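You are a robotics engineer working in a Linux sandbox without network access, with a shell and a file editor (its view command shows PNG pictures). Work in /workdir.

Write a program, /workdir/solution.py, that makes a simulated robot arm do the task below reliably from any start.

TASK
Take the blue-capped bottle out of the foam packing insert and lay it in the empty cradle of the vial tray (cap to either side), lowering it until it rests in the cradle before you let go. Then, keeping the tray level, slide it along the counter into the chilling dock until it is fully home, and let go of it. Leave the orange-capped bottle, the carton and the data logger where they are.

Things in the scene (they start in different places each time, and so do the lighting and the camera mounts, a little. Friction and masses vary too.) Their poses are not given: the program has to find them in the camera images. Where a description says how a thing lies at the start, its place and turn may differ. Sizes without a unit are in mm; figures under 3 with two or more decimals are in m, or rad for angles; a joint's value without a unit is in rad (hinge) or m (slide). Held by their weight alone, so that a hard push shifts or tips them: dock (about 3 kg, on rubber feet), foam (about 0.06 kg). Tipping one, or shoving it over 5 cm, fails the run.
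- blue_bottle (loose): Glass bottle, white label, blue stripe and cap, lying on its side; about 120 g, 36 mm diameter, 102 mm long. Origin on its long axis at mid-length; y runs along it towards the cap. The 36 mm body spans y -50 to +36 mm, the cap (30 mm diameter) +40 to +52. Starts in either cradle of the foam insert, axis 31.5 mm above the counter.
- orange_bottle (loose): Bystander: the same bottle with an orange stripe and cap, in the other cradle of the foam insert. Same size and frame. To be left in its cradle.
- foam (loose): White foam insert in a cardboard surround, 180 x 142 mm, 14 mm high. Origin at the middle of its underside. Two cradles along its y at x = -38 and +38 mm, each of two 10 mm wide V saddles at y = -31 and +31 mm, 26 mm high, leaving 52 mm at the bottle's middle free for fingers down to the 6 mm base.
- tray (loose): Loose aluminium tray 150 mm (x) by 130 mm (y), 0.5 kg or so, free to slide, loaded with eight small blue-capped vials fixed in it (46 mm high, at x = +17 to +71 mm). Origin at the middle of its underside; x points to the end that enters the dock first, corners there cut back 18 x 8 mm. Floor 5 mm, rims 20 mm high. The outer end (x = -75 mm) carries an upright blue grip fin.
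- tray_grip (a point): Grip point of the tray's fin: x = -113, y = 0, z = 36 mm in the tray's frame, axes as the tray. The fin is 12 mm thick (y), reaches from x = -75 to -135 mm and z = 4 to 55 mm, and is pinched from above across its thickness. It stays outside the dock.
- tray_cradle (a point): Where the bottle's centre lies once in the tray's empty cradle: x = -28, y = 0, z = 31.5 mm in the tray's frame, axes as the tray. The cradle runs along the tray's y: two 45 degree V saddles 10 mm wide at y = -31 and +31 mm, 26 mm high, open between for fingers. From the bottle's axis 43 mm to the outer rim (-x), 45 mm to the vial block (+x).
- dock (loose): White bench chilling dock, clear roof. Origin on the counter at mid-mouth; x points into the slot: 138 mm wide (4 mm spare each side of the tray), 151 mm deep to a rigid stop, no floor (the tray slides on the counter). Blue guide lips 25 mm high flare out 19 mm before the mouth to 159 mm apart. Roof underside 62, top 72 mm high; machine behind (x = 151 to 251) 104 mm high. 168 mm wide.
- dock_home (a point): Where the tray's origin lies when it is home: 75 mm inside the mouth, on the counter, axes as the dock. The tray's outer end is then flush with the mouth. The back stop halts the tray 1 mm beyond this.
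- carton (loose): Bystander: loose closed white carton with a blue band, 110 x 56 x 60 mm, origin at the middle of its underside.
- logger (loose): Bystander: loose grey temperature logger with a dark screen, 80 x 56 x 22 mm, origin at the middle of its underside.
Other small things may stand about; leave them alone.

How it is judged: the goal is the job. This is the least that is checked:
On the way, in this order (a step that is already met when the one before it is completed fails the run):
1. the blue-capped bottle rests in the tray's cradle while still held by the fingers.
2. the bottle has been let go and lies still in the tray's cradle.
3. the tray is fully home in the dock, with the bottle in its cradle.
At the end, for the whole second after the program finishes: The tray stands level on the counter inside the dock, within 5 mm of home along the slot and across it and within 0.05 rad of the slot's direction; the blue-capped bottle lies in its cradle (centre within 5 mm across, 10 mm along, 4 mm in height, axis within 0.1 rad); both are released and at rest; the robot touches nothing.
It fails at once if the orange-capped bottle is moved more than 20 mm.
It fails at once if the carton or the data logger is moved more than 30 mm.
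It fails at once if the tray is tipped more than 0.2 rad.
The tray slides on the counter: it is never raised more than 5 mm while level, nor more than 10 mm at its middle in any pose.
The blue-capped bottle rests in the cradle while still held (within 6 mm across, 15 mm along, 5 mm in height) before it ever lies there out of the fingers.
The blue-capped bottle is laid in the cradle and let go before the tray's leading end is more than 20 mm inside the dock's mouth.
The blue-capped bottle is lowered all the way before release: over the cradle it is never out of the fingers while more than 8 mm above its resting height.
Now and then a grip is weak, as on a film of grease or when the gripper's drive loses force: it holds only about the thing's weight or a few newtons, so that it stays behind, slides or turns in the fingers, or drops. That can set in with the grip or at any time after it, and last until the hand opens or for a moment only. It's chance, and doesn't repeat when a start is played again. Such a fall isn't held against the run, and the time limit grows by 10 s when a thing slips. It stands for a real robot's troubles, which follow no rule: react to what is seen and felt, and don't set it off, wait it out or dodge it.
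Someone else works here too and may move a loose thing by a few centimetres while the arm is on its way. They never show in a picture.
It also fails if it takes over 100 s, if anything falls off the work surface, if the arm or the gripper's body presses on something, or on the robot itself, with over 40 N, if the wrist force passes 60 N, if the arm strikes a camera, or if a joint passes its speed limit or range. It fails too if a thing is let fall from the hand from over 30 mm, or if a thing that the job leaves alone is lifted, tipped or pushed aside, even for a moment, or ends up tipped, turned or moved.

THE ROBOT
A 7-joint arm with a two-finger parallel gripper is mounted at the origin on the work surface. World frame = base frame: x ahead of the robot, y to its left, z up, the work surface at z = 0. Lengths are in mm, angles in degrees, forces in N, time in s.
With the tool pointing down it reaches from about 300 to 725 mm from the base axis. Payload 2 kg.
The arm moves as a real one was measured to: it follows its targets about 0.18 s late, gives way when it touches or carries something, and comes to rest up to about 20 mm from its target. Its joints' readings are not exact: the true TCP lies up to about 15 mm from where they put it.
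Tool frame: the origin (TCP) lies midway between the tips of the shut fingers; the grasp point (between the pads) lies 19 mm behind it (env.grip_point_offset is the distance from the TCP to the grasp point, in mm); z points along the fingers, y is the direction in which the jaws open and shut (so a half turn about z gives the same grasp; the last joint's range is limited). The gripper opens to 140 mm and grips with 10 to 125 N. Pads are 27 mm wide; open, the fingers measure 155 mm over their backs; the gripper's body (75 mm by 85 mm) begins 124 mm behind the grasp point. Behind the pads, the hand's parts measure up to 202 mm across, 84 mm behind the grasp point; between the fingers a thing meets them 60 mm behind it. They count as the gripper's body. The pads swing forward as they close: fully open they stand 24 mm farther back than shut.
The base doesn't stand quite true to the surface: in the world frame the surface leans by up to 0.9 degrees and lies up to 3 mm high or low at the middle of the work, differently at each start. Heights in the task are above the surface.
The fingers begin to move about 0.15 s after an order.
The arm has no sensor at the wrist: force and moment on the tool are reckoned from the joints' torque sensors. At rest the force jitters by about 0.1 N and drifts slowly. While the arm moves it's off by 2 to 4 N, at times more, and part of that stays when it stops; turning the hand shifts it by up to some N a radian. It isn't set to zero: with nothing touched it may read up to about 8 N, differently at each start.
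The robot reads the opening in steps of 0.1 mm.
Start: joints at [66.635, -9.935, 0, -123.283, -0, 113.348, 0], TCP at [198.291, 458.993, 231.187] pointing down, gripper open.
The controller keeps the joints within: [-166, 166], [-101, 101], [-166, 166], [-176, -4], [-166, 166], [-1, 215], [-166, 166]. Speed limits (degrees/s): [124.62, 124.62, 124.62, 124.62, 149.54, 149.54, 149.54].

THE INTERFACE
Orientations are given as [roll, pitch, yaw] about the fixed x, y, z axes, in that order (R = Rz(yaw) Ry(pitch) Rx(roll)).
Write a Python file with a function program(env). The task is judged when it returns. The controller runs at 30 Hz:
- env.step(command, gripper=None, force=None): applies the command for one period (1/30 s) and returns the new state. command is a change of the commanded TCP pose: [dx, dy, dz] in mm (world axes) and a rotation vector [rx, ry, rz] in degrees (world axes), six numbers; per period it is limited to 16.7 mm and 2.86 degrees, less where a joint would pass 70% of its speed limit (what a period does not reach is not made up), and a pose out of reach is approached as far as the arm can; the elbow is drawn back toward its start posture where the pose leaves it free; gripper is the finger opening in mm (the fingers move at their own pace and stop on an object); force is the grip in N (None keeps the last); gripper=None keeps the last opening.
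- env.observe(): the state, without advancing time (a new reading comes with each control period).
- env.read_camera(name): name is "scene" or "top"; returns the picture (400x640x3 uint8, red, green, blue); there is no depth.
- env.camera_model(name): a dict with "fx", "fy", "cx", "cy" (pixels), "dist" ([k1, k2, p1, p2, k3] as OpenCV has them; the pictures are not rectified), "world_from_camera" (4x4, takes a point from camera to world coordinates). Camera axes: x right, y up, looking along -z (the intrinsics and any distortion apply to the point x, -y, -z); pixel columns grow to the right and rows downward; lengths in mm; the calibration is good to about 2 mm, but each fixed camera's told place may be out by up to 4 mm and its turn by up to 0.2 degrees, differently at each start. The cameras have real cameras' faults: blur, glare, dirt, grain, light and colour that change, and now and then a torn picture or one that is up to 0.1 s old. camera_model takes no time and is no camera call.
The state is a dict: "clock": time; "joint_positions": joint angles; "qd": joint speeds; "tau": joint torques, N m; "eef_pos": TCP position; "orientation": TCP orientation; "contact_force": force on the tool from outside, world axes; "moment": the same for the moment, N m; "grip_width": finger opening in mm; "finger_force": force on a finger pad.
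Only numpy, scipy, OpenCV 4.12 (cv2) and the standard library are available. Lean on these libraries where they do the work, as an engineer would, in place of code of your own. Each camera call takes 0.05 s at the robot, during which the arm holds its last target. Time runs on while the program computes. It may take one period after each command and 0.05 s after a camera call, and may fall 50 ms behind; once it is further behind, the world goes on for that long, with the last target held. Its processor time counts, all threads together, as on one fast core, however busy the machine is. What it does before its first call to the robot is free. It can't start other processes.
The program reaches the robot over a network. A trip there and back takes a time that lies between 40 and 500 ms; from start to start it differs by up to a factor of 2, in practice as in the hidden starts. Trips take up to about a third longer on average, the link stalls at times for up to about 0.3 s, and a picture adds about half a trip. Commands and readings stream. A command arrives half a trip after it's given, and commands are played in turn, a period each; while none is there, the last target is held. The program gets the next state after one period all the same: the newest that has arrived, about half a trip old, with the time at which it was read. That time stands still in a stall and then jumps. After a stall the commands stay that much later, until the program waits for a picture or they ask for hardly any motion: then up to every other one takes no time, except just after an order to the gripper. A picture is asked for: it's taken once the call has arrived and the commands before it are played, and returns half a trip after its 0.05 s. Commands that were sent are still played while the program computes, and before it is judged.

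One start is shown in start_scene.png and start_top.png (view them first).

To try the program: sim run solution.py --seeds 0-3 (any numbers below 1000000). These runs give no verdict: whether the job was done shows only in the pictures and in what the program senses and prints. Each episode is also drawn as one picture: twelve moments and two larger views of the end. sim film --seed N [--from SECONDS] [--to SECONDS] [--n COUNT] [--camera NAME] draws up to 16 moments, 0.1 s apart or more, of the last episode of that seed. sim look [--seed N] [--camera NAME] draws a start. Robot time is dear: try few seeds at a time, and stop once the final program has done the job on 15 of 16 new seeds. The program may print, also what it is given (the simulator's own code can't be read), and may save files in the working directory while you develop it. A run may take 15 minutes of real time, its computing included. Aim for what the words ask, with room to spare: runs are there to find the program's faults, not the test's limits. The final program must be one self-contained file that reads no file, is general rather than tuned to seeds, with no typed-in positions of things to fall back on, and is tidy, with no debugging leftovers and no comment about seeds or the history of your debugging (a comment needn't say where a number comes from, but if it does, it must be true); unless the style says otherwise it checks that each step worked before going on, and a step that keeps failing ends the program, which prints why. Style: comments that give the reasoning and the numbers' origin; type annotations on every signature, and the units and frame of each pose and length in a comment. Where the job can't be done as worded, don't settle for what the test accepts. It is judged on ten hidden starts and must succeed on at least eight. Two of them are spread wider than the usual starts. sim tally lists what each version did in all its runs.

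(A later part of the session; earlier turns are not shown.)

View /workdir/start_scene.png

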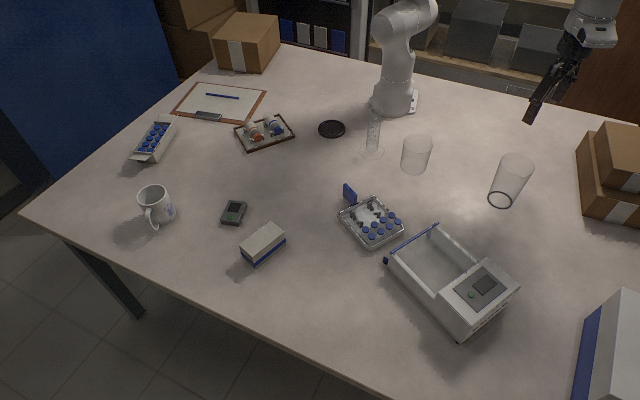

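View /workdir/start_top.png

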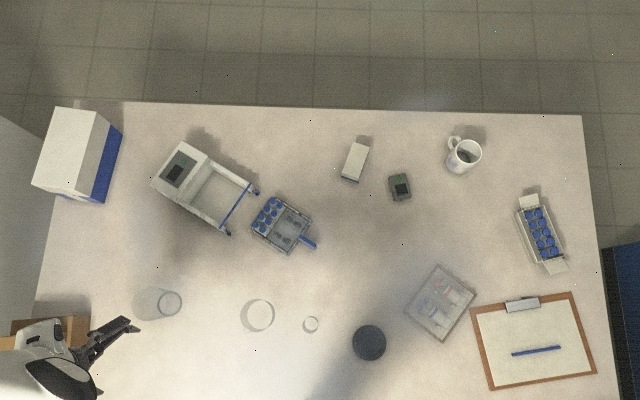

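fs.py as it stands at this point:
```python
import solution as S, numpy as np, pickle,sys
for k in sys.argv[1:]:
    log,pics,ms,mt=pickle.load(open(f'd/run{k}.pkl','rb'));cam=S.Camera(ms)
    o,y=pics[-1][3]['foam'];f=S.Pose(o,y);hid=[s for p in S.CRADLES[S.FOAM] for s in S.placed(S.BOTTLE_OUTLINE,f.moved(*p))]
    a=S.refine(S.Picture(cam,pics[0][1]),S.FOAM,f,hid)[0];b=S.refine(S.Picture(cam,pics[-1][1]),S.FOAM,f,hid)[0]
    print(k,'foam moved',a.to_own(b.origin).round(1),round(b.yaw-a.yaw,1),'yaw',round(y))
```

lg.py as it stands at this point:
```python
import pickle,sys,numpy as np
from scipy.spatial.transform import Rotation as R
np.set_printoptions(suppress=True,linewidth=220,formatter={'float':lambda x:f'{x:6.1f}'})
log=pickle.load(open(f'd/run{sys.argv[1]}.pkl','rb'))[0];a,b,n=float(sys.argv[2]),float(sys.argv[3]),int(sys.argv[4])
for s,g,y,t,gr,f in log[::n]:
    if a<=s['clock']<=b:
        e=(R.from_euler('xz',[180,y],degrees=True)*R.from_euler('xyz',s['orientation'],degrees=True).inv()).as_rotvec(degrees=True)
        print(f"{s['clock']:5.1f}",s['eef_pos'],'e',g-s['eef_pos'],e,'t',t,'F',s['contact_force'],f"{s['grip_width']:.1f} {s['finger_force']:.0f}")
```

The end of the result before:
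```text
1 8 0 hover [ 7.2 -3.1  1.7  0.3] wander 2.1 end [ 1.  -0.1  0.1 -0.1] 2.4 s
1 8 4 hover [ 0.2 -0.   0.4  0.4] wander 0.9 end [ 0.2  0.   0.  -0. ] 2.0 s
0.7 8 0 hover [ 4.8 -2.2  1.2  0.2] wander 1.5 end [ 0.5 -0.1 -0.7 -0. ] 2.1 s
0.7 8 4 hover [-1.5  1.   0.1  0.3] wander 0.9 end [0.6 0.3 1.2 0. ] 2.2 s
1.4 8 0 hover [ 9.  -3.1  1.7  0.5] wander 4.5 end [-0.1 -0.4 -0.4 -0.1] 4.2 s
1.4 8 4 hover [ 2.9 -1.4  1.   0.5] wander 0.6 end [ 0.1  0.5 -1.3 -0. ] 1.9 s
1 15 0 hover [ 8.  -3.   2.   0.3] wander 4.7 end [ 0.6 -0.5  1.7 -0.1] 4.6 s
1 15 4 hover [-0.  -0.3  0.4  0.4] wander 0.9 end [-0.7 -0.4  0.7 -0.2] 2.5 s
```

```bash
cd /workdir; cat solution.py tail.py > dev.py; sim run dev.py --seeds 5-6; sim run dev.py --seeds 0; sim tally | tail -2; ls d; python3 fs.py 4 5 6; python3 lg.py 5 19 54 9
```

```text
seed 5: ran (59.74 s, 2.92 s of it while the program computed)
  peaks (forces smoothed over 0.04 s; joint_speed as a share of its limit): {'wrist_N': 10.08, 'joint_speed': 0.64}
  printed:
      1.9 s  tray at [538. 109.] mm, 37.6 degrees, match 0.90
      1.9 s  dock at [613. 220.] mm, 53.1 degrees, match 0.94
      1.9 s  foam at [ 452. -320.] mm, 156.2 degrees, match 0.94
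      7.3      hand True [515.  92. 124.] [-3.8  5.9  1.4]
               track tray [ 0.  -0.1] -0.1 0.89
     17.6      hand True [ 525. -159.   15.] [ 3.5 -2.2  0.8]
     19.9 s  the fingertips are [-0.7  5.4  0.3] mm from their reading
     22.2      hand True [ 479. -337.   85.] [ 0.4  0.5 -0. ]
               track foam [0. 0.] 0.0 0.93
     29.5 s  bottle lifted [-0.7 -2.6]
               track tray [ 0.5 -0.2] 0.3 0.96
     38.5 s  bottle down: hand 4.1 mm above its place, cap off by [-4.6  0.9] mm
     42.6      hand True [452.  41.  91.] [0.  0.1 0. ]
               track tray [ 0.9 -0.4] -0.6 0.89
               track dock [-0. -0.] 0.0 0.93
     42.6 s  the bottle lies [0.  5.2 0. ] mm from the cradle's middle
               track tray [ 0.2 -3.2] -1.0 0.95
               track dock [-0.  0.] -0.0 0.94
     48.5 s  lined up: -121.3, -1.9 mm, -1.0 degrees in the dock's frame
     58.0      hand True [594. 194.  92.] [ 0.1  0.2 -0. ]
               track tray [-5.1 -0.9] -0.3 0.86
               track dock [-0.  0.] 0.0 0.9
     58.0 s  let go: the tray is -0.3 mm along, -0.7 mm across and -0.6 degrees from home
    DONE
    saved 6
seed 6: ran (56.02 s, 2.79 s of it while the program computed)
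  peaks (forces smoothed over 0.04 s; joint_speed as a share of its limit): {'wrist_N': 12.23, 'joint_speed': 0.51}
  printed:
      1.4 s  tray at [538. 233.] mm, 48.6 degrees, match 0.92
      1.4 s  dock at [610. 324.] mm, 54.7 degrees, match 0.90
      1.4 s  foam at [ 504. -312.] mm, 34.0 degrees, match 0.92
      6.5      hand True [521. 216. 123.] [-2.6  6.1  1.6]
               track tray [0. 0.] 0.0 0.9
     16.6      hand True [ 494. -116.   19.] [ 4.8 -2.8  1.2]
     18.9 s  the fingertips are [-2.9  4.3 -5.3] mm from their reading
     21.2      hand True [ 533. -295.   88.] [ 0.6  0.1 -0.2]
               track foam [-0.7  0. ] -0.3 0.91
     25.9 s  bottle lifted [-0.7  0.5]
               track tray [ 0.4 -0.8] 0.4 0.87
     35.1 s  bottle down: hand 0.0 mm above its place, cap off by [1.4 2.4] mm
     39.2      hand True [466. 155.  91.] [0.1 0.3 0. ]
               track tray [ 0.  -0.3] -1.3 0.9
               track dock [-0.2 -0.1] 0.1 0.9
     39.2 s  the bottle lies [-0.  -1.8  0. ] mm from the cradle's middle
               track tray [ 2.4 -4.2] -1.1 0.92
               track dock [-0. -0.] -0.0 0.91
     44.7 s  lined up: -114.6, -5.3 mm, -1.4 degrees in the dock's frame
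               track tray [1.  0.8] 0.1 0.93
               track dock [0. 0.] 0.0 0.91
     45.7 s  lined up: -112.5, -1.7 mm, -0.3 degrees in the dock's frame
     54.5      hand True [590. 299.  90.] [ 0.2 -0.3  0. ]
               track tray [-1.8  0.1] -0.0 0.91
               track dock [ 1.1 -0.6] 0.1 0.91
     54.5 s  let go: the tray is -0.8 mm along, 0.8 mm across and -0.6 degrees from home
    DONE
    saved 5
seed 5 drawn, picture: /workdir/pics/film_20_5.png
seed 6 drawn, picture: /workdir/pics/film_20_6.png
2 run
seed 0: ran (58.35 s, 2.72 s of it while the program computed)
  peaks (forces smoothed over 0.04 s; joint_speed as a share of its limit): {'wrist_N': 9.77, 'joint_speed': 0.63}
  printed:
      2.0 s  tray at [525. 169.] mm, 53.2 degrees, match 0.94
      2.0 s  dock at [625. 239.] mm, 46.6 degrees, match 0.93
      2.0 s  foam at [ 549. -251.] mm, 157.2 degrees, match 0.98
      7.0      hand True [508. 148. 124.] [-8.7  6.5  4.5]
               track tray [ 0. -0.] -0.0 0.92
     17.1      hand True [436. -71.  20.] [ 3.3 -4.5  1.3]
     19.3 s  the fingertips are [-13.8   3.   -3.9] mm from their reading
     22.0      hand True [ 580. -268.   86.] [ 0.4 -0.2 -0.1]
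               track foam [ 0. -0.] 0.0 0.97
     29.0 s  bottle lifted [-1.   0.8]
               track tray [ 0.6 -0.2] 0.1 0.94
     38.1 s  bottle down: hand 0.1 mm above its place, cap off by [-2.4 -2.9] mm
     42.4      hand True [460.  81.  91.] [0.2 0.3 0. ]
               track tray [ 2.  -1.1] -0.2 0.92
               track dock [0.  0.6] -0.1 0.93
     42.4 s  the bottle lies [-0.   2.8  0. ] mm from the cradle's middle
               track tray [ 1.1 -3.9] -0.7 0.97
               track dock [-0.1 -0.6] 0.1 0.94
     47.9 s  lined up: -117.7, -0.8 mm, -1.1 degrees in the dock's frame
     56.7      hand True [606. 216.  92.] [ 0.3  0.5 -0.2]
               track tray [ 0.  -0.7] -0.1 0.83
               track dock [ 0.3 -0.2] 0.1 0.91
     56.7 s  let go: the tray is 0.5 mm along, -1.8 mm across and -0.7 degrees from home
    DONE
    saved 7
seed 0 drawn, picture: /workdir/pics/film_21_0.png
1 run
version 7, dev.py: 3 runs, on seeds 0,5-6; peak wrist force 12 N, highest fall 0 mm, largest shift of a thing to be left alone 2 mm
The program as it stands hasn't run.
cap0.pkl
cap1.pkl
cap10.pkl
cap11.pkl
cap2.pkl
cap3.pkl
cap4.pkl
cap5.pkl
cap6.pkl
cap7.pkl
cap8.pkl
cap9.pkl
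coarse.pkl
ex1.pkl
run0.pkl
run1.pkl
run2.pkl
run3.pkl
run5.pkl
run6.pkl
run7.pkl
runX.pkl
 19.2 [ 509.1 -118.5   79.4] e [  13.4  -56.0   15.9] [  -0.1   -0.6   -0.6] t [  -2.3   -1.4    0.0    0.2    0.3   -0.0] F [   1.6   -3.1    0.6] 0.0 0
 19.5 [ 506.9 -125.3   98.9] e [  29.4 -140.4   -3.8] [  -0.0   -0.2   -0.4] t [  -2.7   -1.5   -0.2    0.2    0.1   -0.2] F [   0.1   -4.0    0.5] 32.7 0
 19.8 [ 517.0 -198.2  100.5] e [  20.5 -102.4   -5.4] [   0.2   -0.0    0.7] t [  -2.7   -1.5   -1.4    0.2    0.1   -0.2] F [   0.3   -3.2    1.5] 56.0 0
 20.1 [ 524.9 -286.4   98.1] e [  12.7  -14.1   -3.0] [   0.2   -0.1    1.2] t [  -2.7   -1.5   -1.4    0.2    0.1   -0.2] F [  -0.7   -4.2   -0.8] 56.0 0
 20.4 [ 529.2 -304.6   92.9] e [   8.3    4.0    2.1] [   0.2   -0.2    1.0] t [  -2.7   -1.5   -1.4    0.2    0.1   -0.2] F [  -1.4   -4.9    0.9] 56.0 0
 20.7 [ 531.5 -301.4   93.2] e [   6.0    0.9    1.9] [   0.1   -0.1    0.7] t [  -2.7   -1.5   -1.4    0.2    0.1   -0.2] F [  -0.9   -6.1    0.8] 56.0 0
 21.5 [ 532.2 -300.2   92.9] e [   3.4    1.3    2.1] [  -0.2    0.0    0.3] t [  -2.1   -0.9   -0.8    0.2    0.1   -0.1] F [  -0.9   -6.5    0.6] 56.0 0
 21.9 [ 533.9 -297.1   92.9] e [   1.7   -1.8   -1.4] [  -0.3    0.0    0.6] t [  -1.4   -0.3   -0.2    0.1    0.1    0.1] F [  -0.1   -5.6   -0.3] 56.0 0
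 22.1 [ 536.0 -293.1   92.8] e [  -0.4   -5.8  -21.0] [  -0.4    0.1    0.6] t [  -1.1   -1.7   -0.2   -0.0    0.1    0.3] F [  -1.7   -4.3    0.3] 56.0 0
 22.4 [ 536.8 -292.6   83.7] e [  -1.2   -6.3  -38.4] [  -0.5    0.1    0.5] t [  -1.5   -4.1   -0.2   -0.2    0.2    0.5] F [  -1.2   -5.0    0.5] 56.0 0
 22.7 [ 535.0 -296.8   57.2] e [   0.6   -2.1  -32.9] [  -0.4    0.0    0.3] t [  -1.7   -5.8   -0.2   -0.4    0.2    0.7] F [   0.6   -4.5   -0.8] 56.0 0
 23.0 [ 534.8 -298.1   31.9] e [   0.8   -0.9  -12.7] [  -0.4   -0.0    0.2] t [  -1.4   -6.4   -0.2   -0.5    0.2    0.8] F [  -0.1   -5.4    1.4] 56.0 0
 23.3 [ 535.3 -298.2   20.0] e [   0.3   -0.7   -0.8] [  -0.3   -0.1    0.1] t [  -1.2   -6.6   -0.3   -0.6    0.2    0.8] F [  -1.0   -6.8    1.0] 56.0 0
 23.6 [ 535.8 -299.1   19.9] e [  -0.2    0.2   -0.7] [   0.1   -0.1   -0.5] t [  -1.1   -6.7   -0.4   -0.7    0.2    0.8] F [  -0.5   -6.3    1.9] 56.0 0
 23.9 [ 535.8 -300.3   20.3] e [  -0.2    1.4   -1.1] [   0.4   -0.2   -0.8] t [  -1.1   -6.7   -0.4   -0.7    0.2    0.8] F [  -0.3   -6.4    0.9] 33.9 40
 24.2 [ 535.8 -300.3   20.3] e [  -0.2    1.4    6.8] [   0.4   -0.2   -0.9] t [  -1.2   -6.4   -0.4   -0.6    0.1    0.7] F [  -0.5   -6.4    1.0] 33.9 40
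 24.5 [ 535.9 -300.4   20.5] e [  -0.3    1.5   36.7] [   0.3   -0.1   -0.8] t [  -1.3   -5.9   -0.4   -0.4    0.1    0.3] F [  -0.2   -6.6   -1.7] 33.9 40
 24.9 [ 537.4 -301.9   39.4] e [  -1.8    3.0   47.8] [   0.3    0.0    0.0] t [  -1.6   -5.0   -0.4   -0.3    0.0    0.1] F [  -0.4   -6.0   -0.7] 33.9 40
 25.1 [ 538.3 -301.2   75.4] e [  -2.7    2.3   19.8] [   0.2    0.3    0.6] t [  -2.3   -4.1   -0.4   -0.2    0.1    0.2] F [  -0.3   -4.3   -0.5] 33.9 40
 25.4 [ 537.1 -298.9   94.3] e [  -1.6    0.0    0.9] [   0.0    0.3    0.6] t [  -2.3   -4.1   -0.4   -0.2    0.1    0.2] F [   0.6   -3.0   -0.4] 33.9 40
 26.0 [ 536.7 -297.9   94.3] e [   0.3    2.0    0.9] [  -0.1    0.2    1.8] t [  -2.4   -4.1   -0.3   -0.2    0.1    0.3] F [   1.2   -3.3   -1.3] 33.9 40
 26.4 [ 537.0 -297.1   94.2] e [   8.4   21.1    1.0] [  -0.1    0.2    9.3] t [  -2.6   -4.1    0.0   -0.3    0.2    0.3] F [   0.9   -4.6   -0.7] 33.9 40
 26.7 [ 538.3 -287.2   92.1] e [  20.3   47.1    3.2] [   0.6   -0.6   17.1] t [  -2.4   -4.1    0.6   -0.3    0.2    0.3] F [   1.3   -5.7    0.3] 33.9 40
 27.0 [ 550.5 -261.0   91.4] e [  22.1   69.6    4.0] [   0.6   -0.6   24.6] t [  -1.4   -4.5    2.1   -0.0   -0.1    0.3] F [   0.5   -5.2   -1.6] 33.9 40
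 27.3 [ 569.3 -220.4   94.7] e [  14.4   87.3    0.8] [   0.4   -0.2   30.7] t [  -1.3   -4.5    3.1    0.2   -0.3    0.3] F [   2.3   -4.4    0.9] 33.9 40
 27.6 [ 582.9 -170.4   96.7] e [   6.2  101.3   -1.1] [   0.0   -0.1   36.1] t [  -1.3   -4.5    2.9    0.3   -0.3    0.3] F [   1.4   -2.0   -1.4] 33.9 40
 27.9 [ 592.2 -102.4   97.5] e [  -4.8   98.5   -1.7] [  -0.3   -0.1   35.9] t [  -1.3   -4.5    2.3    0.2   -0.3    0.3] F [   2.2   -0.9    1.4] 33.9 40
 28.2 [ 593.7  -36.0   97.1] e [ -14.7   94.1   -1.3] [  -0.4   -0.2   35.4] t [  -1.3   -4.5    1.6    0.1   -0.4    0.3] F [   0.7    1.6   -1.4] 33.9 40
 28.5 [ 587.5   30.8   96.5] e [ -21.7   82.2   -0.5] [  -0.4   -0.2   32.1] t [  -1.3   -4.5    1.2   -0.1   -0.5    0.3] F [   1.1    2.4   -1.9] 33.9 40
 28.8 [ 575.3   90.0   96.0] e [ -24.6   67.5    0.1] [  -0.3   -0.2   27.5] t [  -1.6   -4.6    1.0   -0.2   -0.5    0.3] F [  -2.8    1.6   -1.0] 33.9 40
 29.1 [ 562.3  132.3   95.8] e [ -24.9   56.8    0.3] [  -0.1   -0.2   23.9] t [  -2.3   -4.8    1.0   -0.3   -0.6    0.3] F [  -3.3    2.5   -1.8] 33.9 40
 29.4 [ 543.8  177.0   95.7] e [ -14.2   28.4    0.5] [   0.1   -0.1   12.1] t [  -2.8   -5.1    1.2   -0.3   -0.7    0.3] F [  -6.1    0.4   -0.9] 33.9 40
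 29.7 [ 532.0  200.2   95.8] e [  -3.3    7.0    0.3] [   0.3   -0.0    2.7] t [  -2.9   -5.1    1.2   -0.3   -0.7    0.3] F [  -3.6   -1.5   -0.4] 33.9 40
 30.0 [ 527.6  207.5   95.9] e [   1.2   -0.3    0.3] [   0.5    0.1   -1.2] t [  -2.9   -5.1    1.2   -0.3   -0.7    0.3] F [  -6.4    2.4    1.1] 33.9 40
 30.8 [ 529.3  204.0   95.6] e [   0.9    2.7   -1.3] [   1.0    0.4   -1.3] t [  -2.6   -4.2    1.4    0.1   -0.6   -0.2] F [  -6.3    0.9   -0.1] 33.9 40
 31.1 [ 531.7  199.7   95.2] e [  -1.4    7.0  -15.6] [   0.5    0.3   -0.2] t [  -2.8   -2.8    1.4    0.4   -0.5   -0.5] F [  -6.7    2.3    0.6] 33.9 40
 31.3 [ 529.0  198.5   90.2] e [   1.3    8.3  -32.5] [   0.3    0.0    0.4] t [  -3.0   -0.4    1.4    0.5   -0.4   -0.4] F [  -6.6    2.0    1.1] 33.9 40
 31.7 [ 525.5  202.4   69.8] e [   4.8    4.4  -32.0] [   0.1   -0.0    0.1] t [  -1.8    1.9    1.4    0.6   -0.4   -0.3] F [  -5.5    1.8   -1.0] 33.9 40
 31.9 [ 525.3  205.0   48.4] e [   4.9    1.8  -19.2] [  -0.1   -0.2   -0.0] t [   0.2    3.1    1.4    0.6   -0.4   -0.2] F [  -7.7    1.4   -1.8] 33.9 40
 32.2 [ 527.0  207.1   32.6] e [   3.3   -0.3   -3.4] [  -0.2   -0.1   -0.1] t [   1.9    3.4    1.4    0.5   -0.5   -0.3] F [  -5.4    0.4    0.3] 33.9 40
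 32.6 [ 531.1  207.9   32.4] e [  -0.8   -1.1   -3.3] [  -0.2    0.4   -0.1] t [   2.4    3.0    0.5    0.4   -0.5   -0.3] F [  -6.1    2.2    0.3] 33.9 40
 32.9 [ 532.1  207.3   32.7] e [  -1.8   -0.5   -3.5] [  -0.0    0.6   -0.1] t [   1.9    2.7   -0.9    0.4   -0.3   -0.3] F [  -6.1    2.5    0.5] 33.9 40
 33.1 [ 531.8  205.9   31.3] e [  -1.5    0.8   -2.1] [   0.2    0.5   -0.1] t [   1.2    2.7   -2.1    0.4   -0.1   -0.4] F [  -5.7    2.3   -1.3] 33.9 40
 33.5 [ 531.0  204.0   28.6] e [  -0.7    2.7   -1.8] [   0.4    0.3    0.0] t [   0.9    2.9   -2.4    0.5    0.0   -0.4] F [  -5.1    0.9    0.9] 33.9 40
 33.7 [ 529.5  205.0   26.9] e [   0.8    1.7   -4.2] [   0.1   -0.0    0.6] t [   0.9    2.9   -2.4    0.5    0.0   -0.4] F [  -6.2    1.2    1.7] 33.9 40
 34.0 [ 529.1  204.2   24.6] e [   1.2    2.6   -6.1] [   0.3   -0.1    0.7] t [   0.9    2.9   -2.4    0.5    0.0   -0.4] F [  -4.4    0.9    2.5] 33.9 40
 34.3 [ 529.1  204.1   21.8] e [   1.1    2.7   -7.5] [   0.4   -0.1    0.6] t [   0.9    2.9   -2.4    0.5    0.0   -0.4] F [  -3.3    0.8    3.7] 33.9 40
 34.6 [ 529.1  204.2   21.5] e [   1.2    2.6    0.2] [   0.5   -0.1    0.5] t [   0.9    2.9   -6.0    0.5    0.0   -0.4] F [  -4.2    0.3    6.2] 33.9 41
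 35.4 [ 529.1  204.2   21.5] e [  -0.0   -0.0    0.0] [   0.7   -0.0   -0.0] t [   0.0    0.0    0.0   -0.7    0.0   -0.0] F [  -5.1    0.8    5.6] 33.9 41
 35.7 [ 529.6  203.4   21.6] e [  -0.5    0.7    2.9] [   0.8    0.0    0.0] t [  -0.0    0.1    0.0   -0.6    0.0    0.0] F [  -4.5    0.9    1.0] 54.0 0
 36.0 [ 529.4  203.2   21.5] e [  -0.3    0.9   35.1] [   0.8   -0.0    0.1] t [  -0.2    0.4    0.0   -0.3    0.0    0.0] F [  -4.6    1.9    0.2] 54.0 0
 36.2 [ 530.4  206.4   38.3] e [  -1.3   -2.2   52.9] [   0.2   -0.4    0.6] t [  -0.3    0.2    0.0   -0.1   -0.1    0.2] F [  -5.6    0.8   -1.2] 54.0 0
 36.4 [ 531.8  206.9   60.4] e [  -4.2   -4.5   35.9] [   0.0   -0.4   -1.9] t [  -0.9   -0.5    0.0   -0.1   -0.2    0.3] F [  -3.6    0.6   -0.1] 54.0 0
 36.8 [ 531.2  206.3   98.6] e [ -12.4  -14.4   -2.4] [  -0.2    0.1  -16.7] t [  -1.0   -0.4   -0.2   -0.1   -0.2    0.3] F [  -3.6    1.3    0.5] 54.0 0
 37.2 [ 528.0  203.2   95.9] e [ -23.0  -26.7    0.3] [  -0.4   -0.4  -34.4] t [  -0.9   -0.5   -0.5   -0.2   -0.2    0.3] F [  -5.1    1.2    0.1] 50.0 0
 37.4 [ 522.9  195.5   96.1] e [ -32.9  -34.7   -0.0] [  -0.4   -0.3  -44.4] t [  -0.8   -0.6   -0.4   -0.4   -0.4    0.3] F [  -3.4    0.2    1.2] 50.0 0
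 37.7 [ 509.9  179.7   95.9] e [ -32.1  -31.0    0.1] [  -0.2   -0.3  -41.3] t [  -0.9   -0.4   -0.3   -0.5   -0.5    0.3] F [  -2.1    1.7    0.1] 50.0 0
 38.0 [ 493.5  164.6   96.5] e [ -20.8  -20.7   -0.5] [  -0.1   -0.1  -24.4] t [  -1.0   -0.3   -0.3   -0.6   -0.6    0.3] F [   0.8    2.1    1.0] 50.0 0
 38.4 [ 479.9  155.9   97.0] e [  -7.2  -12.0   -1.0] [  -0.2    0.0   -6.6] t [  -1.0   -0.3   -0.3   -0.6   -0.6    0.3] F [  -0.7    1.0    1.3] 50.0 0
 38.6 [ 473.9  152.6   97.5] e [  -1.2   -8.7   -1.5] [  -0.3    0.1    0.1] t [  -1.0   -0.3   -0.3   -0.6   -0.6    0.3] F [  -0.4    2.0    1.0] 50.0 0
 39.7 [ 474.0  151.5   97.5] e [  -3.2   -5.5   -1.5] [  -0.3    0.2   -0.5] t [  -2.1   -1.4   -0.7   -0.7   -0.5    0.3] F [  -0.7    1.7    0.9] 50.0 0
 40.0 [ 472.3  151.1   96.8] e [  -1.6   -5.1   -0.8] [  -0.3    0.1    0.5] t [  -3.7   -3.1   -1.2   -0.8   -0.5    0.3] F [   0.8    1.7    0.5] 50.0 0
 40.3 [ 470.3  150.4   96.3] e [   0.5   -4.3   -0.3] [  -0.2    0.0    0.6] t [  -4.0   -4.9   -1.4   -0.9   -0.5    0.5] F [   0.4    2.6    1.2] 50.0 0
 40.6 [ 470.5  145.4   96.0] e [   0.2    0.7   -7.2] [   0.3    0.1    0.4] t [  -3.8   -5.9   -1.5   -0.9   -0.4    0.8] F [  -0.7    2.7    0.9] 50.0 0
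 40.9 [ 468.8  142.5   93.1] e [   1.9    3.5  -31.7] [   0.6    0.1   -0.4] t [  -3.7   -5.2   -1.5   -0.8   -0.4    0.8] F [  -0.6    3.0   -1.1] 50.0 0
 41.2 [ 466.1  141.5   79.2] e [   4.6    4.6  -46.6] [   0.5    0.3   -0.5] t [  -2.5   -3.8   -1.5   -0.6   -0.3    0.6] F [   0.7    0.2    0.1] 50.0 0
 41.5 [ 466.1  141.5   50.0] e [   4.6    4.5  -26.9] [   0.4    0.3   -0.4] t [  -0.8   -2.0   -1.5   -0.4   -0.2    0.4] F [  -0.5    0.8    1.0] 50.0 0
 41.8 [ 467.3  142.5   25.8] e [   3.4    3.6   -2.6] [   0.3    0.1   -0.1] t [   1.0   -0.4   -1.5   -0.2   -0.1    0.3] F [   1.2    3.0    0.4] 50.0 0
 42.0 [ 470.9  144.0   26.2] e [  -0.1    2.1   -3.1] [   0.1    0.4    0.0] t [   1.6    0.4   -2.0   -0.1   -0.0    0.3] F [  -0.4    1.8   -0.7] 50.0 0
 42.4 [ 471.5  145.4   26.6] e [  -0.8    0.7   -3.4] [   0.0    0.5    0.0] t [   1.6    0.4   -2.0   -0.1   -0.0    0.3] F [  -0.7    1.9   -0.1] 50.0 0
 42.7 [ 471.9  146.8   26.3] e [  -1.1   -0.7   -3.1] [  -0.0    0.5   -0.2] t [   1.6    0.4   -2.0   -0.1   -0.0    0.3] F [   2.0    0.9   -0.3] 10.7 39
 43.0 [ 471.9  146.7   26.3] e [   7.6   -6.7   -0.0] [  -0.1    0.5    3.8] t [   1.4    0.1   -3.0   -0.1    0.1    0.3] F [   1.9    0.8   -0.1] 10.7 40
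 43.3 [ 473.2  143.9   26.3] e [  13.5   -8.8    0.0] [  -0.0    0.3    5.7] t [   1.2   -0.2   -3.0   -0.2    0.3    0.3] F [   1.0    2.7   -0.2] 10.7 39
 43.6 [ 483.1  133.2   26.2] e [   3.6    1.9    0.1] [   0.1    0.1    1.1] t [   1.7    0.5   -3.0   -0.1    0.3    0.3] F [  -0.8    2.3    0.2] 10.7 39
 43.9 [ 485.0  132.2   26.2] e [   1.7    2.9    0.1] [   0.1   -0.0    0.5] t [   2.2    1.0   -3.0   -0.1    0.4    0.4] F [  -1.7    2.2    1.0] 10.7 39
 44.2 [ 485.4  132.3   26.2] e [   1.3    2.8    0.1] [   0.1   -0.0    0.4] t [   2.8    2.1   -3.0   -0.1    0.3    0.6] F [  -1.2    1.7    0.4] 10.7 39
 45.0 [ 487.3  135.0   26.2] e [  -1.8    1.0    0.0] [   0.1    0.0    1.0] t [   3.0    2.8   -3.0   -0.0    0.4    0.7] F [  -0.7    0.8    1.1] 10.7 39
 45.3 [ 487.2  135.3   26.1] e [  -2.1    1.1   -0.0] [   0.1    0.0    1.0] t [   2.9    2.7   -3.0    0.0    0.4    0.7] F [   1.5    0.8   -0.4] 10.7 39
 46.1 [ 486.9  136.4   26.1] e [   3.6    6.9    0.0] [   0.1    0.0    0.3] t [   2.5    2.8   -3.0    0.1    0.4    0.8] F [   1.1    0.6    0.8] 10.7 39
 46.4 [ 487.9  139.4   26.2] e [   5.1    7.1   -0.0] [   0.0    0.0    0.1] t [   2.2    3.1   -3.0    0.1    0.4    0.9] F [  -0.9   -0.6    0.4] 10.7 39
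 46.7 [ 490.8  144.6   26.3] e [   8.8   11.1   -0.1] [  -0.1   -0.1    0.0] t [   2.2    3.1   -3.0    0.1    0.4    0.9] F [  -1.8    0.4    0.6] 10.7 39
 47.0 [ 494.8  150.6   26.4] e [  15.0   19.0   -0.1] [  -0.1   -0.1    0.1] t [   2.5    2.9   -3.0    0.0    0.3    0.9] F [  -1.4   -2.0   -0.6] 10.7 39
 47.3 [ 503.0  163.2   26.5] e [  19.6   23.8   -0.1] [  -0.2   -0.2   -0.2] t [   2.9    2.6   -3.0   -0.0    0.3    0.9] F [  -0.1   -0.6   -0.4] 10.7 39
 47.6 [ 514.8  179.8   26.6] e [  22.1   26.6   -0.1] [  -0.1   -0.2   -0.7] t [   3.6    2.1   -3.0   -0.1    0.2    0.7] F [  -1.2   -2.7    0.8] 10.7 39
 47.9 [ 530.7  196.0   26.3] e [  20.8   30.4    0.3] [   0.1    0.1   -0.9] t [   3.4    2.2   -3.0   -0.1    0.2    0.4] F [  -0.3   -2.2    1.5] 10.7 39
 48.2 [ 545.3  216.4   26.3] e [  20.3   29.1    0.4] [   0.1    0.2   -0.7] t [   3.3    2.3   -3.0   -0.1    0.2    0.3] F [  -0.8    1.7    1.1] 10.7 39
 48.5 [ 551.7  225.0   26.5] e [  26.2   37.2    0.3] [   0.1    0.0   -0.6] t [   3.0    2.5   -3.0   -0.0    0.3    0.1] F [  -2.4    2.2    1.0] 10.7 39
 48.8 [ 563.3  241.7   26.5] e [  24.2   33.6    0.3] [   0.1    0.1   -0.5] t [   2.8    2.7   -3.0    0.0    0.3   -0.1] F [  -0.5   -0.7    0.5] 10.7 39
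 49.1 [ 576.8  260.7   26.6] e [  16.4   22.3    0.3] [   0.1    0.1   -0.2] t [   2.7    2.7   -3.0    0.1    0.4   -0.3] F [  -2.3    0.8   -0.2] 10.7 39
 49.4 [ 586.2  274.0   26.7] e [   8.1   10.7    0.2] [   0.1    0.1   -0.1] t [   2.8    2.7   -3.0    0.1    0.4   -0.4] F [  -1.7    0.3   -1.9] 10.7 39
 49.7 [ 591.9  281.7   26.7] e [   2.9    3.7    0.1] [   0.1    0.0   -0.0] t [   3.5    3.5   -3.0    0.2    0.4   -0.4] F [  -0.0    0.1   -1.0] 10.7 39
 50.0 [ 594.0  283.9   26.7] e [   2.9    4.4    0.1] [   0.1    0.0    0.0] t [   3.5    3.5   -3.0    0.2    0.4   -0.4] F [  -2.4    1.4   -0.2] 10.7 39
 50.3 [ 594.5  284.7   26.8] e [   4.5    6.6    0.1] [   0.1   -0.0    0.1] t [   3.5    3.5   -3.0    0.2    0.4   -0.4] F [  -1.5    1.3   -0.9] 10.7 39
 50.6 [ 596.8  287.6   26.8] e [   4.2    6.5    0.1] [   0.1    0.0    0.2] t [   3.4    3.6   -3.0    0.3    0.4   -0.3] F [  -0.1    0.8   -0.4] 10.7 39
 50.9 [ 597.5  288.9   26.9] e [   5.6    8.3   -0.1] [   0.2   -0.2    0.2] t [   3.3    3.6   -3.0    0.3    0.4   -0.3] F [  -0.8   -0.5    0.6] 10.7 39
 51.2 [ 597.3  289.3   27.3] e [   7.9   10.8   -0.5] [   0.3   -0.5    0.3] t [   3.3    3.6   -3.0    0.4    0.3   -0.2] F [  -2.2   -1.2    0.6] 10.7 39
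 51.5 [ 597.1  289.6   27.7] e [  10.2   13.4   -0.9] [   0.5   -0.7    0.4] t [   3.4    3.5   -3.0    0.6    0.0   -0.0] F [  -3.6   -2.0    1.4] 10.7 39
 51.8 [ 597.0  289.9   28.1] e [  12.3   16.1   -1.3] [   0.6   -0.9    0.4] t [   3.6    3.4   -3.0    0.8   -0.3    0.1] F [  -5.1   -3.1    1.6] 10.7 39
 52.1 [ 597.1  290.0   28.1] e [  -0.0   -0.0   -0.0] [   0.6   -0.9   -0.0] t [   0.0    0.0    0.0   -0.6    0.9   -0.0] F [  -6.9   -4.2    2.3] 10.7 39
 52.4 [ 597.4  289.4   27.6] e [  -0.3    0.6    0.5] [   0.5   -0.8    0.0] t [   0.0    0.0    0.0   -0.6    0.9   -0.0] F [  -7.0   -3.3    2.7] 10.7 39
 52.7 [ 597.9  290.1   28.3] e [  -0.8   -0.1   -0.2] [   0.5   -0.7    0.0] t [   0.0    0.0    0.0   -0.6    0.9   -0.0] F [  -0.4    2.9   -0.5] 50.0 0
 53.0 [ 598.0  290.2   28.4] e [  -0.9   -0.2   23.0] [   0.5   -0.7    0.0] t [  -0.3   -0.1    0.0   -0.4    0.7    0.0] F [  -0.5    2.8   -1.0] 50.0 0
 53.3 [ 598.1  290.2   30.0] e [  -1.0   -0.2   58.5] [   0.5   -0.7    0.0] t [  -0.7   -0.1    0.0   -0.2    0.4    0.0] F [   0.1    2.9   -1.4] 50.0 0
 53.6 [ 603.1  292.3   67.6] e [  -4.6   -4.0   29.3] [   0.2    0.0   -1.5] t [  -1.6   -0.6    0.0   -0.0    0.2   -0.0] F [  -0.8    1.9    0.5] 50.0 0
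 53.9 [ 601.8  293.4   98.5] e [  -3.2   -5.0   -1.6] [  -0.3    0.2   -0.9] t [  -1.6   -0.6    0.0   -0.0    0.2   -0.0] F [   0.9    2.1    1.8] 50.0 0
Traceback (most recent call last):
  File "/workdir/fs.py", line 3, in <module>
    log,pics,ms,mt=pickle.load(open(f'd/run{k}.pkl','rb'));cam=S.Camera(ms)
                               ~~~~^^^^^^^^^^^^^^^^^^^^^^
FileNotFoundError: [Errno 2] No such file or directory: 'd/run4.pkl'
```

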